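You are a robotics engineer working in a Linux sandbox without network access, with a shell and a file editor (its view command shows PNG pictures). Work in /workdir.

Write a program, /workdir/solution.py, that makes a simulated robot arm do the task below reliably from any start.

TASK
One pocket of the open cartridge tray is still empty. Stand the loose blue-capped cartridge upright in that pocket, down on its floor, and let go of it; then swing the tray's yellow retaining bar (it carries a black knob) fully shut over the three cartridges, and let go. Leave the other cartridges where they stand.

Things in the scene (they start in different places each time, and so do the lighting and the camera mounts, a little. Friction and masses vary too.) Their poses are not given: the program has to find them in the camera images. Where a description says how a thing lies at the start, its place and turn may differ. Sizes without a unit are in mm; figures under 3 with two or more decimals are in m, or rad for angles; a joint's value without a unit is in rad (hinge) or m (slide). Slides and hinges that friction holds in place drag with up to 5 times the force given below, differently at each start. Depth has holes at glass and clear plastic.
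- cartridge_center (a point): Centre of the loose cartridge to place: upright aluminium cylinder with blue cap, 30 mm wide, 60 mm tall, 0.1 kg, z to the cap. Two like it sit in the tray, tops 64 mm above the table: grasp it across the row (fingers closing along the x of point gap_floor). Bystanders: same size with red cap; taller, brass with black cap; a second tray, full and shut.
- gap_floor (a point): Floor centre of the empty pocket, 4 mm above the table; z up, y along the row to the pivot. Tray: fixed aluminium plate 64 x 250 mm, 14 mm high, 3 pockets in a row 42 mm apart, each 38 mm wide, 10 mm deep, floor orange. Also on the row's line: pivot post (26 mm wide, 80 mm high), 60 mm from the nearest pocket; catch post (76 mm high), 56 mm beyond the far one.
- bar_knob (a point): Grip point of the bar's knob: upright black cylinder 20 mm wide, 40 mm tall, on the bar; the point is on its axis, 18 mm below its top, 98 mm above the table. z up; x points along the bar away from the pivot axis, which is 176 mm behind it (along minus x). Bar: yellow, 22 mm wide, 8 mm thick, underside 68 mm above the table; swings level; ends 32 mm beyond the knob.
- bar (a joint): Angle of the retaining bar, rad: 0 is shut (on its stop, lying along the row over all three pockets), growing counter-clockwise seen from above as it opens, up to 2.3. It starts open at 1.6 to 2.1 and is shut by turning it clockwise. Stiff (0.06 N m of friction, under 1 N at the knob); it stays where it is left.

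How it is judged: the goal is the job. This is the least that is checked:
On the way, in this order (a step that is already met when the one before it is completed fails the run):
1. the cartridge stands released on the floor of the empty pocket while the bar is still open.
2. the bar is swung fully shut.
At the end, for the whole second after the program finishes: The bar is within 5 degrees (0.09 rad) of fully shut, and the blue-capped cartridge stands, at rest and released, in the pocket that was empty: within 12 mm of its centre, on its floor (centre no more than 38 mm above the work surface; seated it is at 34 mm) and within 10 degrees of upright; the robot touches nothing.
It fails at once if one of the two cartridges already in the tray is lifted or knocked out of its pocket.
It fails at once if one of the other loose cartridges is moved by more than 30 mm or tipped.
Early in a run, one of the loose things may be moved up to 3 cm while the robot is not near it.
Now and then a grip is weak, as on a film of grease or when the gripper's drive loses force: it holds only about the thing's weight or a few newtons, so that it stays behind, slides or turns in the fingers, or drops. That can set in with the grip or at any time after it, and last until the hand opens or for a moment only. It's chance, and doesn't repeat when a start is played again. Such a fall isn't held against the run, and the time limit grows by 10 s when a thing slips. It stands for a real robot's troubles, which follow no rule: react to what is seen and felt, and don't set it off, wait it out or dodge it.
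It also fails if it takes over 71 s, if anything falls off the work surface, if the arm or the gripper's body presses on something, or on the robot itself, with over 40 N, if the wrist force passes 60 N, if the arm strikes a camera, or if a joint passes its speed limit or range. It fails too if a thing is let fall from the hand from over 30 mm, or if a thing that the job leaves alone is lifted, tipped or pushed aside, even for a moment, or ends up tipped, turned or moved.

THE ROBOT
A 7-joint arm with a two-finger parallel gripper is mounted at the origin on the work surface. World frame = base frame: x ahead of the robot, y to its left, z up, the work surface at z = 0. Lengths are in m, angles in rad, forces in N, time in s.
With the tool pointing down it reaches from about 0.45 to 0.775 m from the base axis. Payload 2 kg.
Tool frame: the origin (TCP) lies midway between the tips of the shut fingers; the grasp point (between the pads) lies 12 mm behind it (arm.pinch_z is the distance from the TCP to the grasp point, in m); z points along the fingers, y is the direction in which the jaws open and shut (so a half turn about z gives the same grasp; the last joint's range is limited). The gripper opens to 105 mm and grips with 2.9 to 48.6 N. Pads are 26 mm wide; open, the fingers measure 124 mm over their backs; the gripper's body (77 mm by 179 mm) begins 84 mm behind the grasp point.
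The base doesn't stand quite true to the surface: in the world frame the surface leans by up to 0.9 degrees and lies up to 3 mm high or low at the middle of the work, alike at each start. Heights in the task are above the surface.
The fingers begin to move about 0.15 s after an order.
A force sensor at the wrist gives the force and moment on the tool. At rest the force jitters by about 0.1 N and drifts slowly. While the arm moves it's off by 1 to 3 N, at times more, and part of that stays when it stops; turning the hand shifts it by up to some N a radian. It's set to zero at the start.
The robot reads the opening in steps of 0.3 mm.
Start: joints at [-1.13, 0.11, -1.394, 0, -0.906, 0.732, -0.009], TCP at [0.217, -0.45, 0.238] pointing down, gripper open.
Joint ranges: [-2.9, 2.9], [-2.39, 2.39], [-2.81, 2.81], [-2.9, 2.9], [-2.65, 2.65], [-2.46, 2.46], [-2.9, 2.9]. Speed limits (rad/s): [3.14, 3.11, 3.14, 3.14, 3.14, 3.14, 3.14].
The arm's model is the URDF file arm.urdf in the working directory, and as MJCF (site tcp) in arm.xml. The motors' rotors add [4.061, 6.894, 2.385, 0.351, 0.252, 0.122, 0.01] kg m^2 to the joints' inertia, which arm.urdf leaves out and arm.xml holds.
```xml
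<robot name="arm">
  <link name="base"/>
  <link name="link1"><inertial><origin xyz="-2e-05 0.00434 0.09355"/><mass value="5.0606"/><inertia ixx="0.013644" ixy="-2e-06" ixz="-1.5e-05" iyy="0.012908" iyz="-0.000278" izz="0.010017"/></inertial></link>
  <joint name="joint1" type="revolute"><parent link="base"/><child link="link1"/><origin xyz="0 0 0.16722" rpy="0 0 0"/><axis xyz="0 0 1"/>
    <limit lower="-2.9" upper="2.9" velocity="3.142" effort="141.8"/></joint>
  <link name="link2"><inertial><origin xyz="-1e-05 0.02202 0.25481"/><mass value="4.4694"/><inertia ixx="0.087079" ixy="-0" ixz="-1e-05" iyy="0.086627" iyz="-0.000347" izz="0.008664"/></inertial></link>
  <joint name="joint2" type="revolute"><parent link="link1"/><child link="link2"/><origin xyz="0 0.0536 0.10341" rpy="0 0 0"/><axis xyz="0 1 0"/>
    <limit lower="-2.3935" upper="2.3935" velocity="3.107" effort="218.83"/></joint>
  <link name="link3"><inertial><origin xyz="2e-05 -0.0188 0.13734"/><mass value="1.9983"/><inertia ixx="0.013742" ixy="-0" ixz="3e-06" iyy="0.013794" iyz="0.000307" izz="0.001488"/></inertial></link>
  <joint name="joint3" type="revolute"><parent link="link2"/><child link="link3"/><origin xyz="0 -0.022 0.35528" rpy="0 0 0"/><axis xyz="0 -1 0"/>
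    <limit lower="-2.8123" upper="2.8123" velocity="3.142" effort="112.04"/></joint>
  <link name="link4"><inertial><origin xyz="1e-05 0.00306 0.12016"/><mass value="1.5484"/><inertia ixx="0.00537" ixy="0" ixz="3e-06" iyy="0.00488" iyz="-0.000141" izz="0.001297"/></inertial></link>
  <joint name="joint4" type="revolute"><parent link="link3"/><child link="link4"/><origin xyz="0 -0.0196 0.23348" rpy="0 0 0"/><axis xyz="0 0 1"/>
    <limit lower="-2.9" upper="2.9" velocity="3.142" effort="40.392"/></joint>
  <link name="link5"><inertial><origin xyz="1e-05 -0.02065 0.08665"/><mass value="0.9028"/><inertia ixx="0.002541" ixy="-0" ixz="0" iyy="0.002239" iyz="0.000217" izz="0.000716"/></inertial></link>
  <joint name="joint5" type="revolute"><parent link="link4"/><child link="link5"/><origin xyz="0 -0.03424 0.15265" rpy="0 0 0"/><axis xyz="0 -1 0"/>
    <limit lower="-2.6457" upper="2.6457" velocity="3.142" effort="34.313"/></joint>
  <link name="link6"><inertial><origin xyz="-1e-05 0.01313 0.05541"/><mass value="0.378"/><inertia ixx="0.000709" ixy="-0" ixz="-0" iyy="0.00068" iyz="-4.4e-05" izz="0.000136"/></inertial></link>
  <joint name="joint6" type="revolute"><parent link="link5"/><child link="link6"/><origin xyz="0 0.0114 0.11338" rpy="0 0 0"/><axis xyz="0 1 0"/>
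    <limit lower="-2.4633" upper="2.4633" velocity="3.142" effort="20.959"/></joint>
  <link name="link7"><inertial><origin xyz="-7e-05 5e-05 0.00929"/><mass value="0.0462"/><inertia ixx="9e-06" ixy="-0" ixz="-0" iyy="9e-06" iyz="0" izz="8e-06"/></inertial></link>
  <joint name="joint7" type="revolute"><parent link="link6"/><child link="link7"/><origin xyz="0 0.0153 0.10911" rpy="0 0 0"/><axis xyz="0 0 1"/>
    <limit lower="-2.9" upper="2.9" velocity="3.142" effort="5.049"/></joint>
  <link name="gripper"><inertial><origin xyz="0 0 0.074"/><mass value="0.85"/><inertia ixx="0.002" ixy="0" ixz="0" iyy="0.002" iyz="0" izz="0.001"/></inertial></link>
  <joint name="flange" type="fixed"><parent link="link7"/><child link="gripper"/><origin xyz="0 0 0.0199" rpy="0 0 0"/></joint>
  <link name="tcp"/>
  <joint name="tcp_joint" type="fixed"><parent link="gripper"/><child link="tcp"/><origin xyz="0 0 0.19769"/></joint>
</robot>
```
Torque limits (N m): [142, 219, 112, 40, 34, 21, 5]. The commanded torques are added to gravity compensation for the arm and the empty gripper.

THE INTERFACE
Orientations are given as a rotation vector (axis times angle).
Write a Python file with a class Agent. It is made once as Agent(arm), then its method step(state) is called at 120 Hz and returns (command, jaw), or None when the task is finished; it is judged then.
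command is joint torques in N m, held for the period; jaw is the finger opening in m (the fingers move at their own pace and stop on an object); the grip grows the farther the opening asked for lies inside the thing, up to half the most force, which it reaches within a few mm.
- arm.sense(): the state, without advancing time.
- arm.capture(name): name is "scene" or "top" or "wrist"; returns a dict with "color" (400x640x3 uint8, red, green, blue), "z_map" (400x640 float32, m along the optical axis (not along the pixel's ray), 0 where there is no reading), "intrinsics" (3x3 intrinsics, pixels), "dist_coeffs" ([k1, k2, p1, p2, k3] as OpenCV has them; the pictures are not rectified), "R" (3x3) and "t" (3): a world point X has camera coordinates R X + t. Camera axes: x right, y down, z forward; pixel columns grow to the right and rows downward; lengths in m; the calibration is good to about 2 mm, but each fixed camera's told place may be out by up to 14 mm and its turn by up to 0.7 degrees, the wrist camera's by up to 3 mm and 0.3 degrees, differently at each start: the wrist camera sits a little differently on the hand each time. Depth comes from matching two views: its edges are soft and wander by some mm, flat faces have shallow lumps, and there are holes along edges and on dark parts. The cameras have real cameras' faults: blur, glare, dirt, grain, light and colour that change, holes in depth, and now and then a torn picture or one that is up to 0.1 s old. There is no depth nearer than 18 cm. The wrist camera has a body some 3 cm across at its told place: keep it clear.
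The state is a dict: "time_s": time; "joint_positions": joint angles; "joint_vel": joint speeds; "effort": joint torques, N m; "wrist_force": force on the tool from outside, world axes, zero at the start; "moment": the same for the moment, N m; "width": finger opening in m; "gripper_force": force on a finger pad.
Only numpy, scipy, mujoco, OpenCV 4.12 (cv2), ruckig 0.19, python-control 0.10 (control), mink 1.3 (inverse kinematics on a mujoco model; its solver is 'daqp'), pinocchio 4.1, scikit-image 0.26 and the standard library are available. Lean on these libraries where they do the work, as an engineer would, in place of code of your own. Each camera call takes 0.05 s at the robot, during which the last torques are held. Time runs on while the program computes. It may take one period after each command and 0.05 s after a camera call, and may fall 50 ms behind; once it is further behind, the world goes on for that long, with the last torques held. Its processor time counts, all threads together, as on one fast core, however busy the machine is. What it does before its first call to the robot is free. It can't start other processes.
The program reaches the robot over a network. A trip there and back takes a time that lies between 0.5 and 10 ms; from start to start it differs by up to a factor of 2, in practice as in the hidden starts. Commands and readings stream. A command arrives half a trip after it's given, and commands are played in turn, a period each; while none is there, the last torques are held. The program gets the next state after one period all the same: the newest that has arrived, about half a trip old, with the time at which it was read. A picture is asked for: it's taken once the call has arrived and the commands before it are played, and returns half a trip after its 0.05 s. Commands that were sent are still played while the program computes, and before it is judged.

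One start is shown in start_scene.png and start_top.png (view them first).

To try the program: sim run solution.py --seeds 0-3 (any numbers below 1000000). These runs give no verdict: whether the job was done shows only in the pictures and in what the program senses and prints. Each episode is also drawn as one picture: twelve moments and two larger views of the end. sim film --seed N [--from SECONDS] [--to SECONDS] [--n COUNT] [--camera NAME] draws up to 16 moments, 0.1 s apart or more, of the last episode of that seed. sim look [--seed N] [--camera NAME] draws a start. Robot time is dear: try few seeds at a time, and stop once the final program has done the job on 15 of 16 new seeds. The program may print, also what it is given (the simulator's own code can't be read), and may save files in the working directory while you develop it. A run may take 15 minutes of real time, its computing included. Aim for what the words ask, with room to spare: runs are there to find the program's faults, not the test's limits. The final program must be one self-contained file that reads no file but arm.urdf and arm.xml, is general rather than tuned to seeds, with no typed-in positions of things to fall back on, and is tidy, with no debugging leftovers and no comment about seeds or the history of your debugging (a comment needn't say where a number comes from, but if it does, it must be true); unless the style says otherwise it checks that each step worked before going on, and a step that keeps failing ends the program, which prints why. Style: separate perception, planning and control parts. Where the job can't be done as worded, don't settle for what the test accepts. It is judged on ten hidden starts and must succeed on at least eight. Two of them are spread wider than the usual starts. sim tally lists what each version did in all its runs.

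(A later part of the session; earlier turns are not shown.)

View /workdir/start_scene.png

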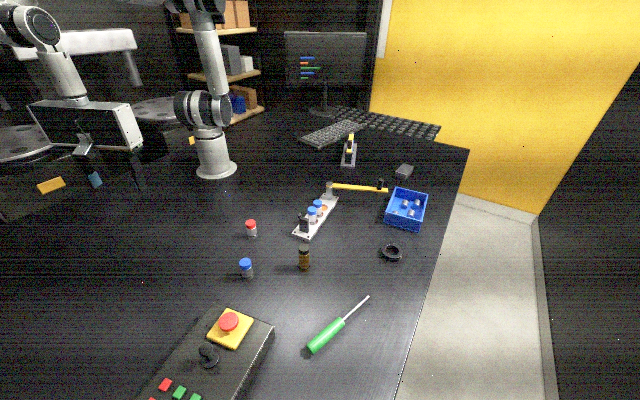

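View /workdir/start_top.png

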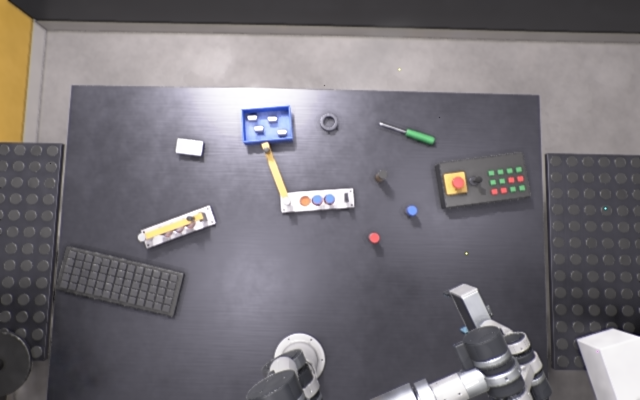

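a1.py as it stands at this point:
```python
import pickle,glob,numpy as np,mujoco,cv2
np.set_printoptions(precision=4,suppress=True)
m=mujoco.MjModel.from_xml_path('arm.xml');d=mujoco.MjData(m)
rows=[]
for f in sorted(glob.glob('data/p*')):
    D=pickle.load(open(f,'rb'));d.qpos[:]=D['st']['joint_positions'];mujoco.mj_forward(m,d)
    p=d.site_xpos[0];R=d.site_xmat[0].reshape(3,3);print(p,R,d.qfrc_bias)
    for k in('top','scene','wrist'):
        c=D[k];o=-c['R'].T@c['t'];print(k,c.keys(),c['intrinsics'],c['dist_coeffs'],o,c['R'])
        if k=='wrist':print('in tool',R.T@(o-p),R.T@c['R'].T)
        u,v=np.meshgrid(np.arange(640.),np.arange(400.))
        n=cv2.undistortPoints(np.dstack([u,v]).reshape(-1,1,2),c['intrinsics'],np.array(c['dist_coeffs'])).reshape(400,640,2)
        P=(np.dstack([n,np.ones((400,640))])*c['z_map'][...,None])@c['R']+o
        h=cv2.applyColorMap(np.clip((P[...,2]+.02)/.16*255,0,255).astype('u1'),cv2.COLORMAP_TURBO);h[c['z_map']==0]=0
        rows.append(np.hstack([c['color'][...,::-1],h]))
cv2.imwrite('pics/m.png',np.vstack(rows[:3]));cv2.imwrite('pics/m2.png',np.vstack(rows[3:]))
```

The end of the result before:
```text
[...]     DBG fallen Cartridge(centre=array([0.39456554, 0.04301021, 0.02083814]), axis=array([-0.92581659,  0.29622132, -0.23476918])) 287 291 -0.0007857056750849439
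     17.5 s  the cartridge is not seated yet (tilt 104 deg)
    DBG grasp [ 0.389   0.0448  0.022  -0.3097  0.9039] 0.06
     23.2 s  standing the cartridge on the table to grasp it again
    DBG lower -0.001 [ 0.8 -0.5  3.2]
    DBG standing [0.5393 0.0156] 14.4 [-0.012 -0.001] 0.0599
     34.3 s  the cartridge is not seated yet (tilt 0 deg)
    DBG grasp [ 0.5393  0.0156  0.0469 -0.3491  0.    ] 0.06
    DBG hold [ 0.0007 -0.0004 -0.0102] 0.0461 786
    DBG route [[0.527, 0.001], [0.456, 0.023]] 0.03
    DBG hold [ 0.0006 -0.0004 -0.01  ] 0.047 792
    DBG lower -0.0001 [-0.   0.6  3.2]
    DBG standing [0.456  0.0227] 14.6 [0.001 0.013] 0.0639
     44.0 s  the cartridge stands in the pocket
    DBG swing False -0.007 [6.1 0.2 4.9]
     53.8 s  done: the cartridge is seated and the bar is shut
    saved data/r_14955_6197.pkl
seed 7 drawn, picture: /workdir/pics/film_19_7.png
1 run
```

```bash
cd /workdir; grep -c DBG solution.py; sim run solution.py --seeds 1000-1007
```

```text
0
seed 1000: ran (30.31 s, 0.23 s of it while the program computed)
  peaks (forces smoothed over 0.04 s; joint_speed as a share of its limit): {'wrist_N': 8.53, 'joint_speed': 0.6}
  printed:
     18.9 s  the cartridge stands in the pocket
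     28.7 s  done: the cartridge is seated and the bar is shut
seed 1001: ran (29.17 s, 0.21 s of it while the program computed)
  peaks (forces smoothed over 0.04 s; joint_speed as a share of its limit): {'wrist_N': 9.01, 'joint_speed': 0.6}
  printed:
     17.6 s  the cartridge stands in the pocket
     27.6 s  done: the cartridge is seated and the bar is shut
seed 1002: ran (30.27 s, 0.17 s of it while the program computed)
  peaks (forces smoothed over 0.04 s; joint_speed as a share of its limit): {'wrist_N': 8.68, 'joint_speed': 0.6}
  printed:
     15.4 s  the cartridge has moved in the fingers
     18.7 s  the cartridge stands in the pocket
     28.7 s  done: the cartridge is seated and the bar is shut
seed 1003: ran (29.17 s, 0.19 s of it while the program computed)
  peaks (forces smoothed over 0.04 s; joint_speed as a share of its limit): {'wrist_N': 13.51, 'joint_speed': 0.61}
  printed:
     18.0 s  the cartridge stands in the pocket
     27.6 s  done: the cartridge is seated and the bar is shut
seed 1004: ran (29.16 s, 0.22 s of it while the program computed)
  peaks (forces smoothed over 0.04 s; joint_speed as a share of its limit): {'wrist_N': 9.87, 'joint_speed': 0.61}
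  printed:
     17.7 s  the cartridge stands in the pocket
     27.6 s  done: the cartridge is seated and the bar is shut
seed 1005: ran (29.02 s, 0.21 s of it while the program computed)
  peaks (forces smoothed over 0.04 s; joint_speed as a share of its limit): {'wrist_N': 8.67, 'joint_speed': 0.61}
  printed:
     18.1 s  the cartridge stands in the pocket
     27.4 s  done: the cartridge is seated and the bar is shut
seed 1006: ran (31.49 s, 0.17 s of it while the program computed)
  peaks (forces smoothed over 0.04 s; joint_speed as a share of its limit): {'wrist_N': 9.18, 'joint_speed': 0.6}
  printed:
     20.2 s  the cartridge stands in the pocket
     29.9 s  done: the cartridge is seated and the bar is shut
seed 1007: ran (30.46 s, 0.23 s of it while the program computed)
  peaks (forces smoothed over 0.04 s; joint_speed as a share of its limit): {'wrist_N': 7.58, 'joint_speed': 0.61}
  printed:
     18.9 s  the cartridge stands in the pocket
     28.9 s  done: the cartridge is seated and the bar is shut
seed 1000 drawn, picture: /workdir/pics/film_27_1000.png
seed 1001 drawn, picture: /workdir/pics/film_27_1001.png
seed 1002 drawn, picture: /workdir/pics/film_27_1002.png
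seed 1003 drawn, picture: /workdir/pics/film_27_1003.png
seed 1004 drawn, picture: /workdir/pics/film_27_1004.png
seed 1005 drawn, picture: /workdir/pics/film_27_1005.png
seed 1006 drawn, picture: /workdir/pics/film_27_1006.png
seed 1007 drawn, picture: /workdir/pics/film_27_1007.png
8 run
```

```bash
cd /workdir; cat > mont.py <<'E'
import cv2,numpy as np,sys
R=[]
for f in sys.argv[1:]:
    I=cv2.imread(f);z=lambda a:cv2.resize(a[50:200,70:250],(360,300),interpolation=cv2.INTER_CUBIC)
    r=np.hstack([z(I[:225,:300]),z(I[450:675,900:]),I[675:975,180:420],I[770:1070,660:1160]]);cv2.putText(r,f[-8:-4],(5,20),0,.7,(0,255,0),2);R.append(r)
cv2.imwrite('pics/m.png',np.vstack(R[:4]));cv2.imwrite('pics/m2.png',np.vstack(R[4:]))
E
python3 mont.py pics/film_27_100*.png; sim film --seed 1002 --from 11 --to 18 --n 12 --camera wrist
```

View /workdir/pics/m.png

View /workdir/pics/m2.png

```text
picture: /workdir/pics/part_1_1002.png
```

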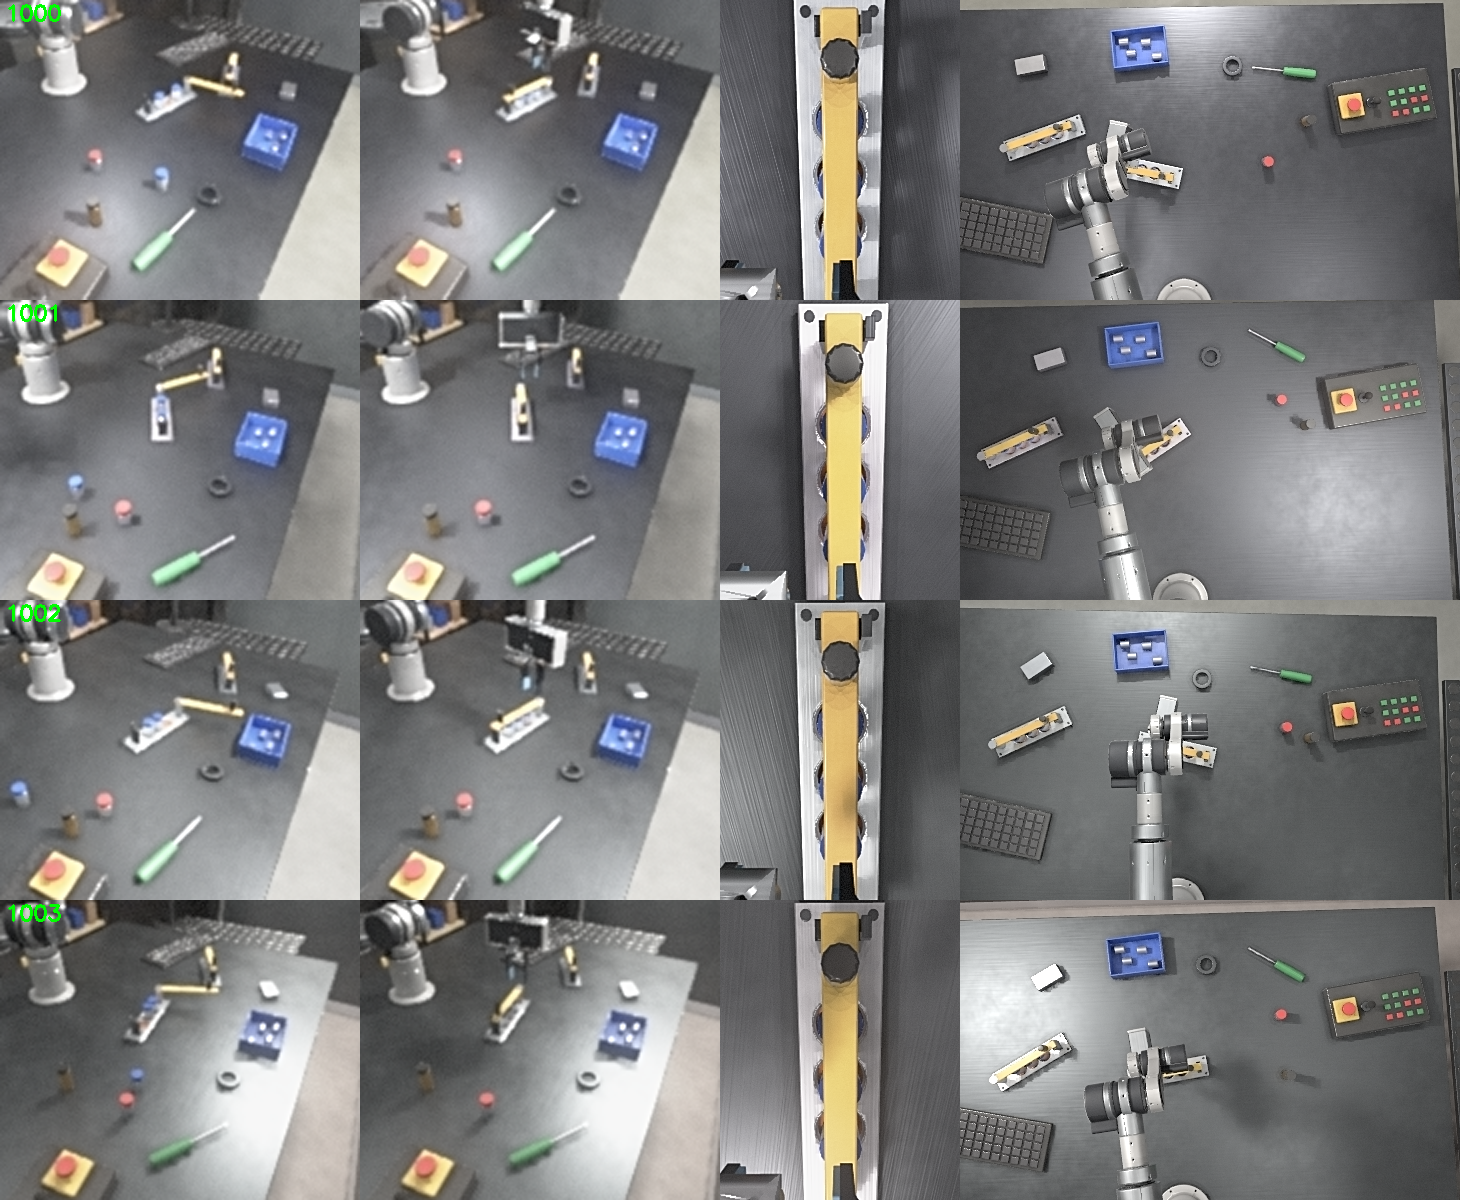

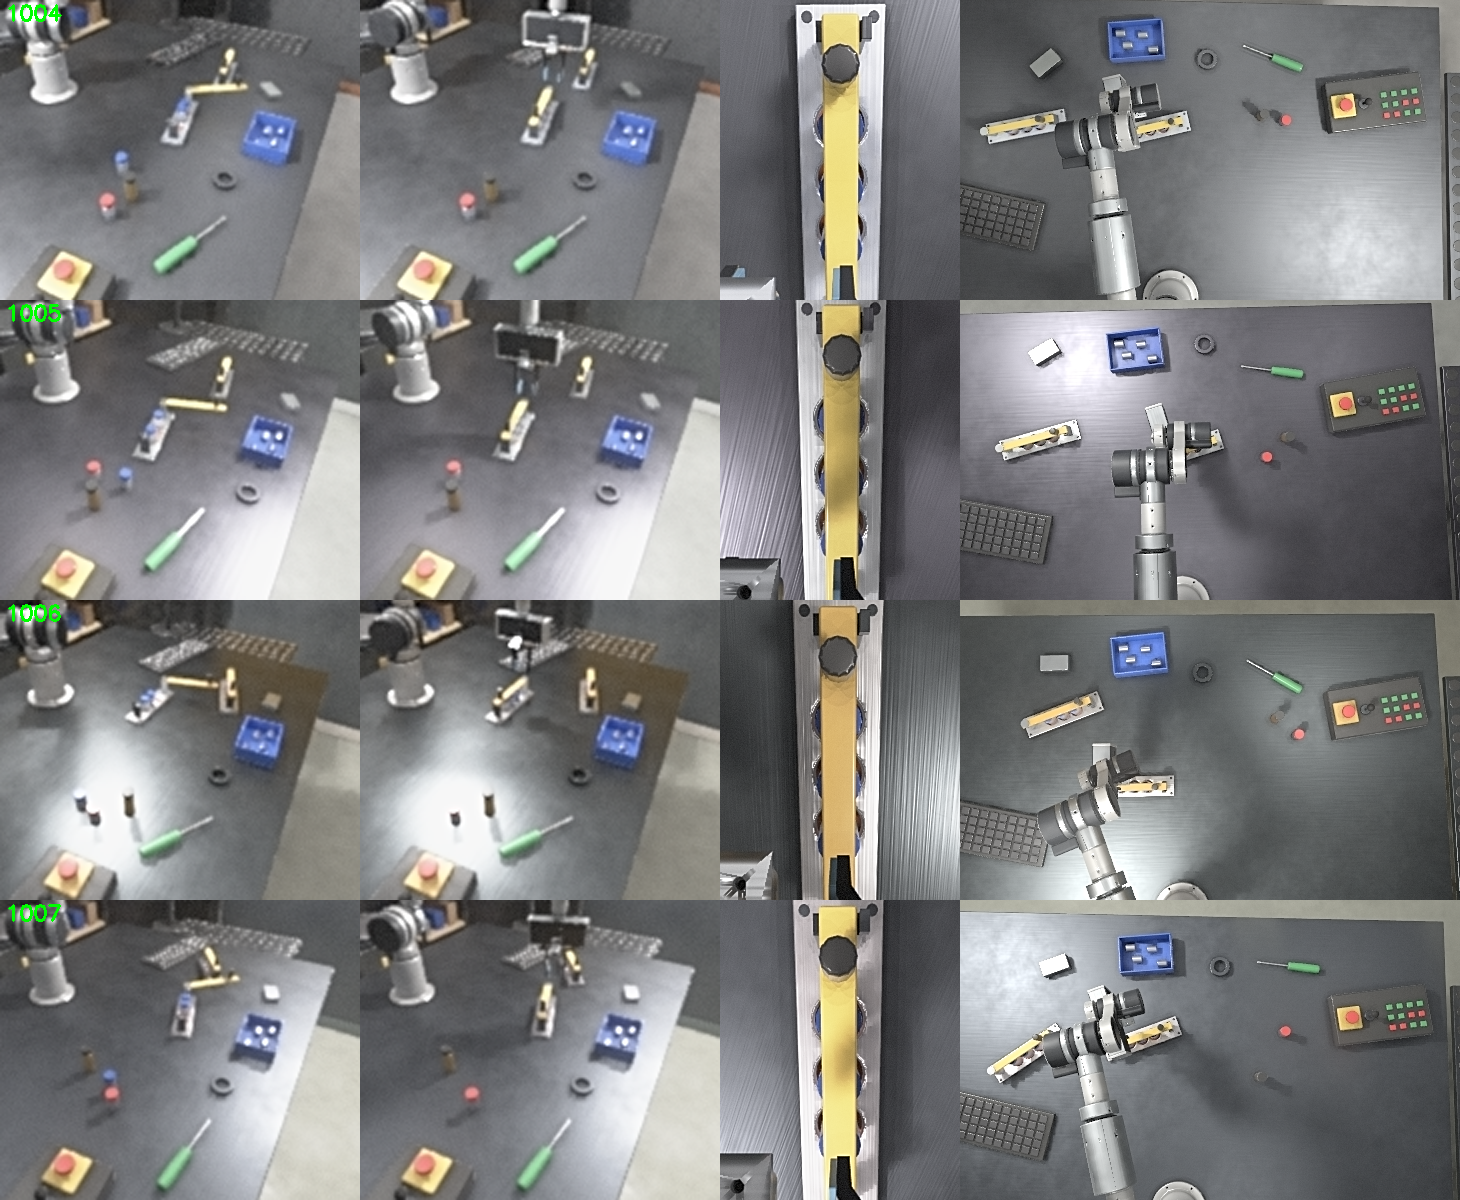

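View /workdir/pics/part_1_1002.png

```bash
cd /workdir; sim run solution.py --seeds 1008-1015 | grep -v drawn; python3 mont.py $(for s in $(seq 1008 1015); do ls pics/film_*_$s.png; done)
```

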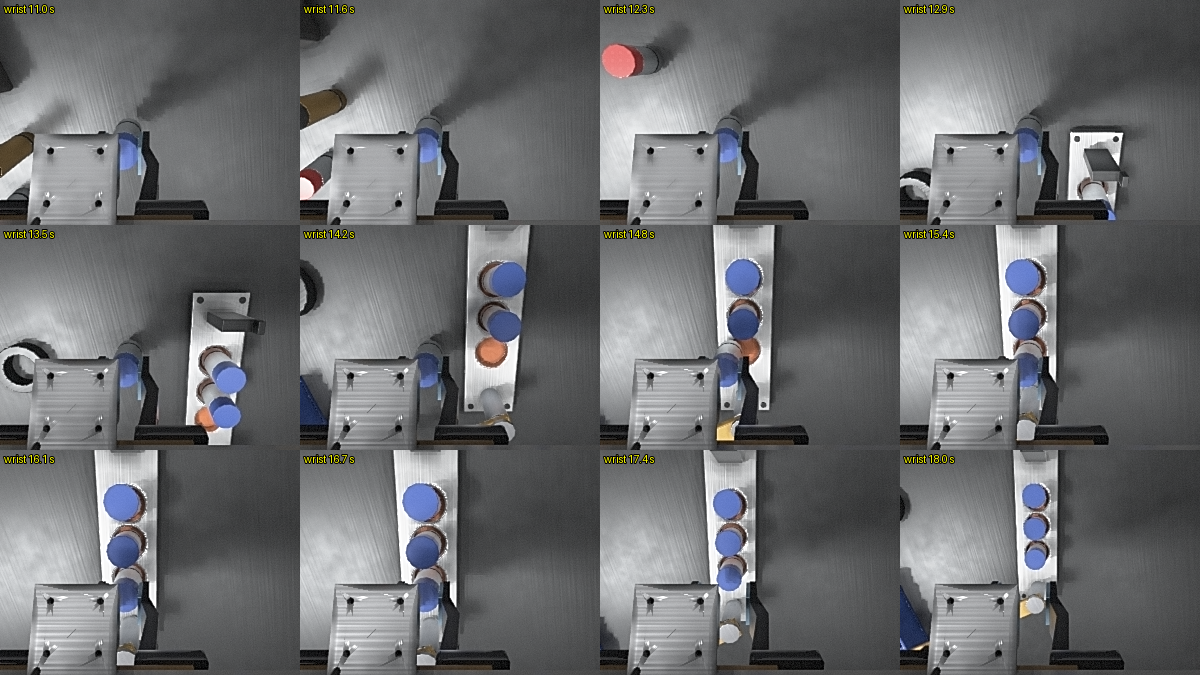

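```text
seed 1008: ran (30.3 s, 0.23 s of it while the program computed)
  peaks (forces smoothed over 0.04 s; joint_speed as a share of its limit): {'wrist_N': 13.54, 'joint_speed': 0.6}
  printed:
     19.1 s  the cartridge stands in the pocket
     28.7 s  done: the cartridge is seated and the bar is shut
seed 1009: ran (28.87 s, 0.17 s of it while the program computed)
  peaks (forces smoothed over 0.04 s; joint_speed as a share of its limit): {'wrist_N': 8.19, 'joint_speed': 0.6}
  printed:
     17.6 s  the cartridge stands in the pocket
     27.3 s  done: the cartridge is seated and the bar is shut
seed 1010: ran (35.21 s, 0.16 s of it while the program computed)
  peaks (forces smoothed over 0.04 s; joint_speed as a share of its limit): {'wrist_N': 10.23, 'joint_speed': 0.61}
  printed:
     11.4 s  the cartridge stayed behind
     13.6 s  the cartridge is not seated yet (tilt 0 deg)
     24.3 s  the cartridge stands in the pocket
     33.6 s  done: the cartridge is seated and the bar is shut
seed 1011: ran (35.4 s, 0.14 s of it while the program computed)
  peaks (forces smoothed over 0.04 s; joint_speed as a share of its limit): {'wrist_N': 7.84, 'joint_speed': 0.6}
  printed:
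     11.6 s  the cartridge stayed behind
     13.8 s  the cartridge is not seated yet (tilt 0 deg)
     24.2 s  the cartridge stands in the pocket
     33.8 s  done: the cartridge is seated and the bar is shut
seed 1012: ran (30.87 s, 0.22 s of it while the program computed)
  peaks (forces smoothed over 0.04 s; joint_speed as a share of its limit): {'wrist_N': 10.47, 'joint_speed': 0.6}
  printed:
     16.4 s  the cartridge has moved in the fingers
     19.9 s  the cartridge stands in the pocket
     29.3 s  done: the cartridge is seated and the bar is shut
seed 1013: ran (29.89 s, 0.23 s of it while the program computed)
  peaks (forces smoothed over 0.04 s; joint_speed as a share of its limit): {'wrist_N': 10.32, 'joint_speed': 0.6}
  printed:
     18.6 s  the cartridge stands in the pocket
     28.3 s  done: the cartridge is seated and the bar is shut
seed 1014: ran (28.27 s, 0.22 s of it while the program computed)
  peaks (forces smoothed over 0.04 s; joint_speed as a share of its limit): {'wrist_N': 9.07, 'joint_speed': 0.6}
  printed:
     16.6 s  the cartridge stands in the pocket
     26.7 s  done: the cartridge is seated and the bar is shut
seed 1015: ran (29.42 s, 0.17 s of it while the program computed)
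  peaks (forces smoothed over 0.04 s; joint_speed as a share of its limit): {'wrist_N': 10.06, 'joint_speed': 0.6}
  printed:
     18.5 s  the cartridge stands in the pocket
     27.8 s  done: the cartridge is seated and the bar is shut
8 run
```

View /workdir/pics/m.png

View /workdir/pics/m2.png

```bash
cd /workdir; sim tally; python3 -m pyflakes solution.py; grep -n -i -E "dbg|seed|open\(|pickle" solution.py; wc -l solution.py
```

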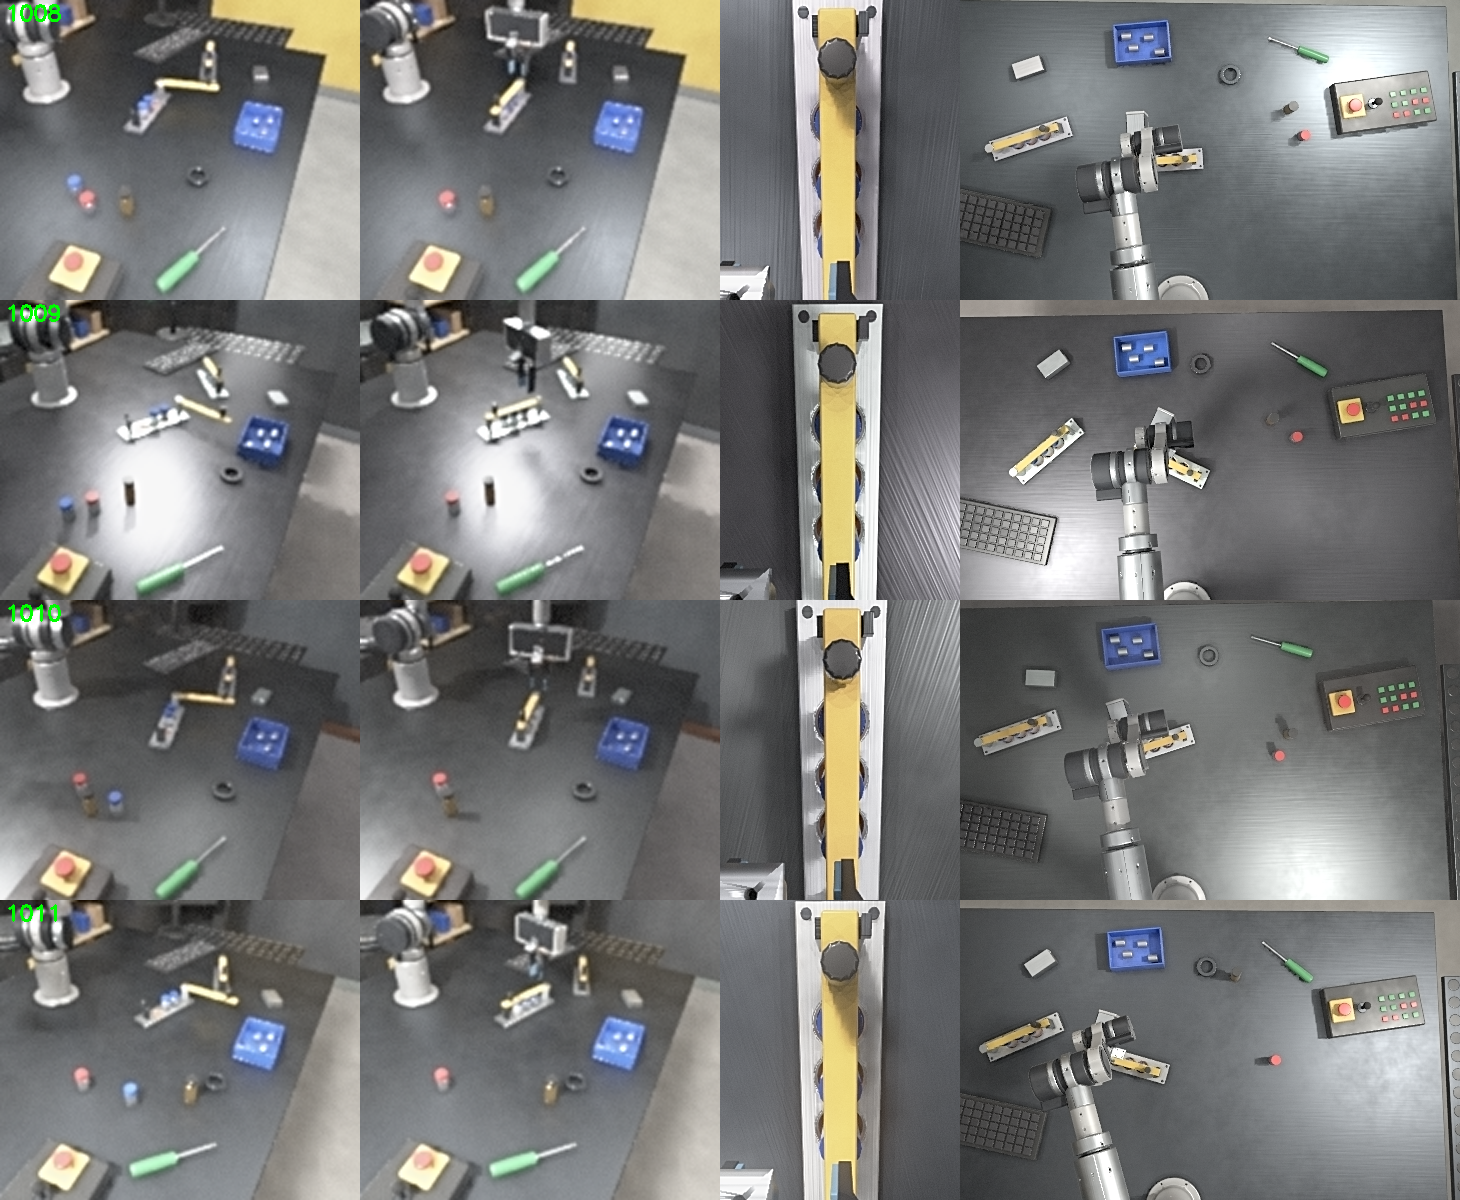

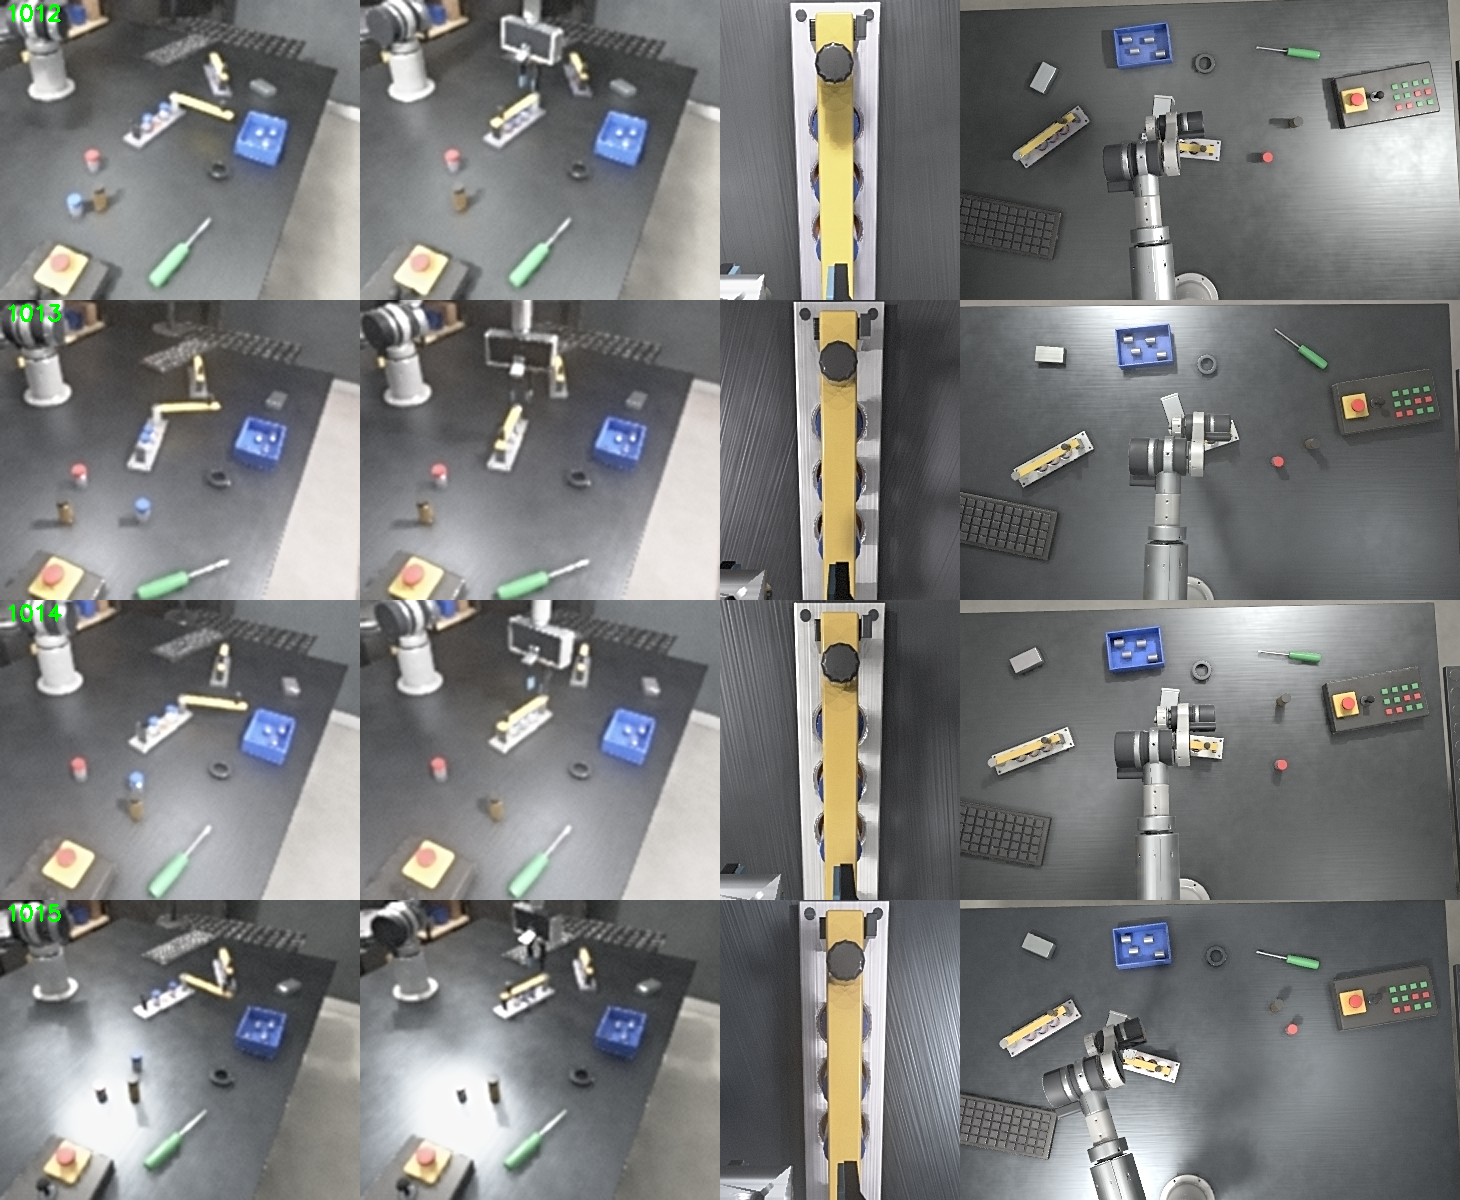

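```text
version 1, probe.py: 2 runs, on seeds 5-6; peak wrist force 0 N, highest fall 0 mm, largest shift of a thing to be left alone 0 mm
version 2, dev.py: 1 runs, on seeds 3; peak wrist force 13 N, highest fall 0 mm, largest shift of a thing to be left alone 0 mm
version 3, dev.py: 2 runs, on seeds 0-1; peak wrist force 12 N, highest fall 8 mm, largest shift of a thing to be left alone 0 mm
version 4, dev.py: 6 runs, on seeds 2-7; peak wrist force 12 N, highest fall 0 mm, largest shift of a thing to be left alone 0 mm
version 5, spill.py: 3 runs, on seeds 10-12; peak wrist force 10 N, highest fall 9 mm, largest shift of a thing to be left alone 0 mm
version 6, spill.py: 3 runs, on seeds 5-7; peak wrist force 11 N, highest fall 6 mm, largest shift of a thing to be left alone 0 mm
version 7, spill.py: 1 runs, on seeds 7; peak wrist force 1 N, highest fall 0 mm, largest shift of a thing to be left alone 0 mm
version 8, spill.py: 1 runs, on seeds 7; peak wrist force 10 N, highest fall 8 mm, largest shift of a thing to be left alone 0 mm
version 9, solution.py as it stands: 16 runs, on seeds 1000-1015; peak wrist force 14 N, highest fall 0 mm, largest shift of a thing to be left alone 0 mm
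1209 solution.py
```

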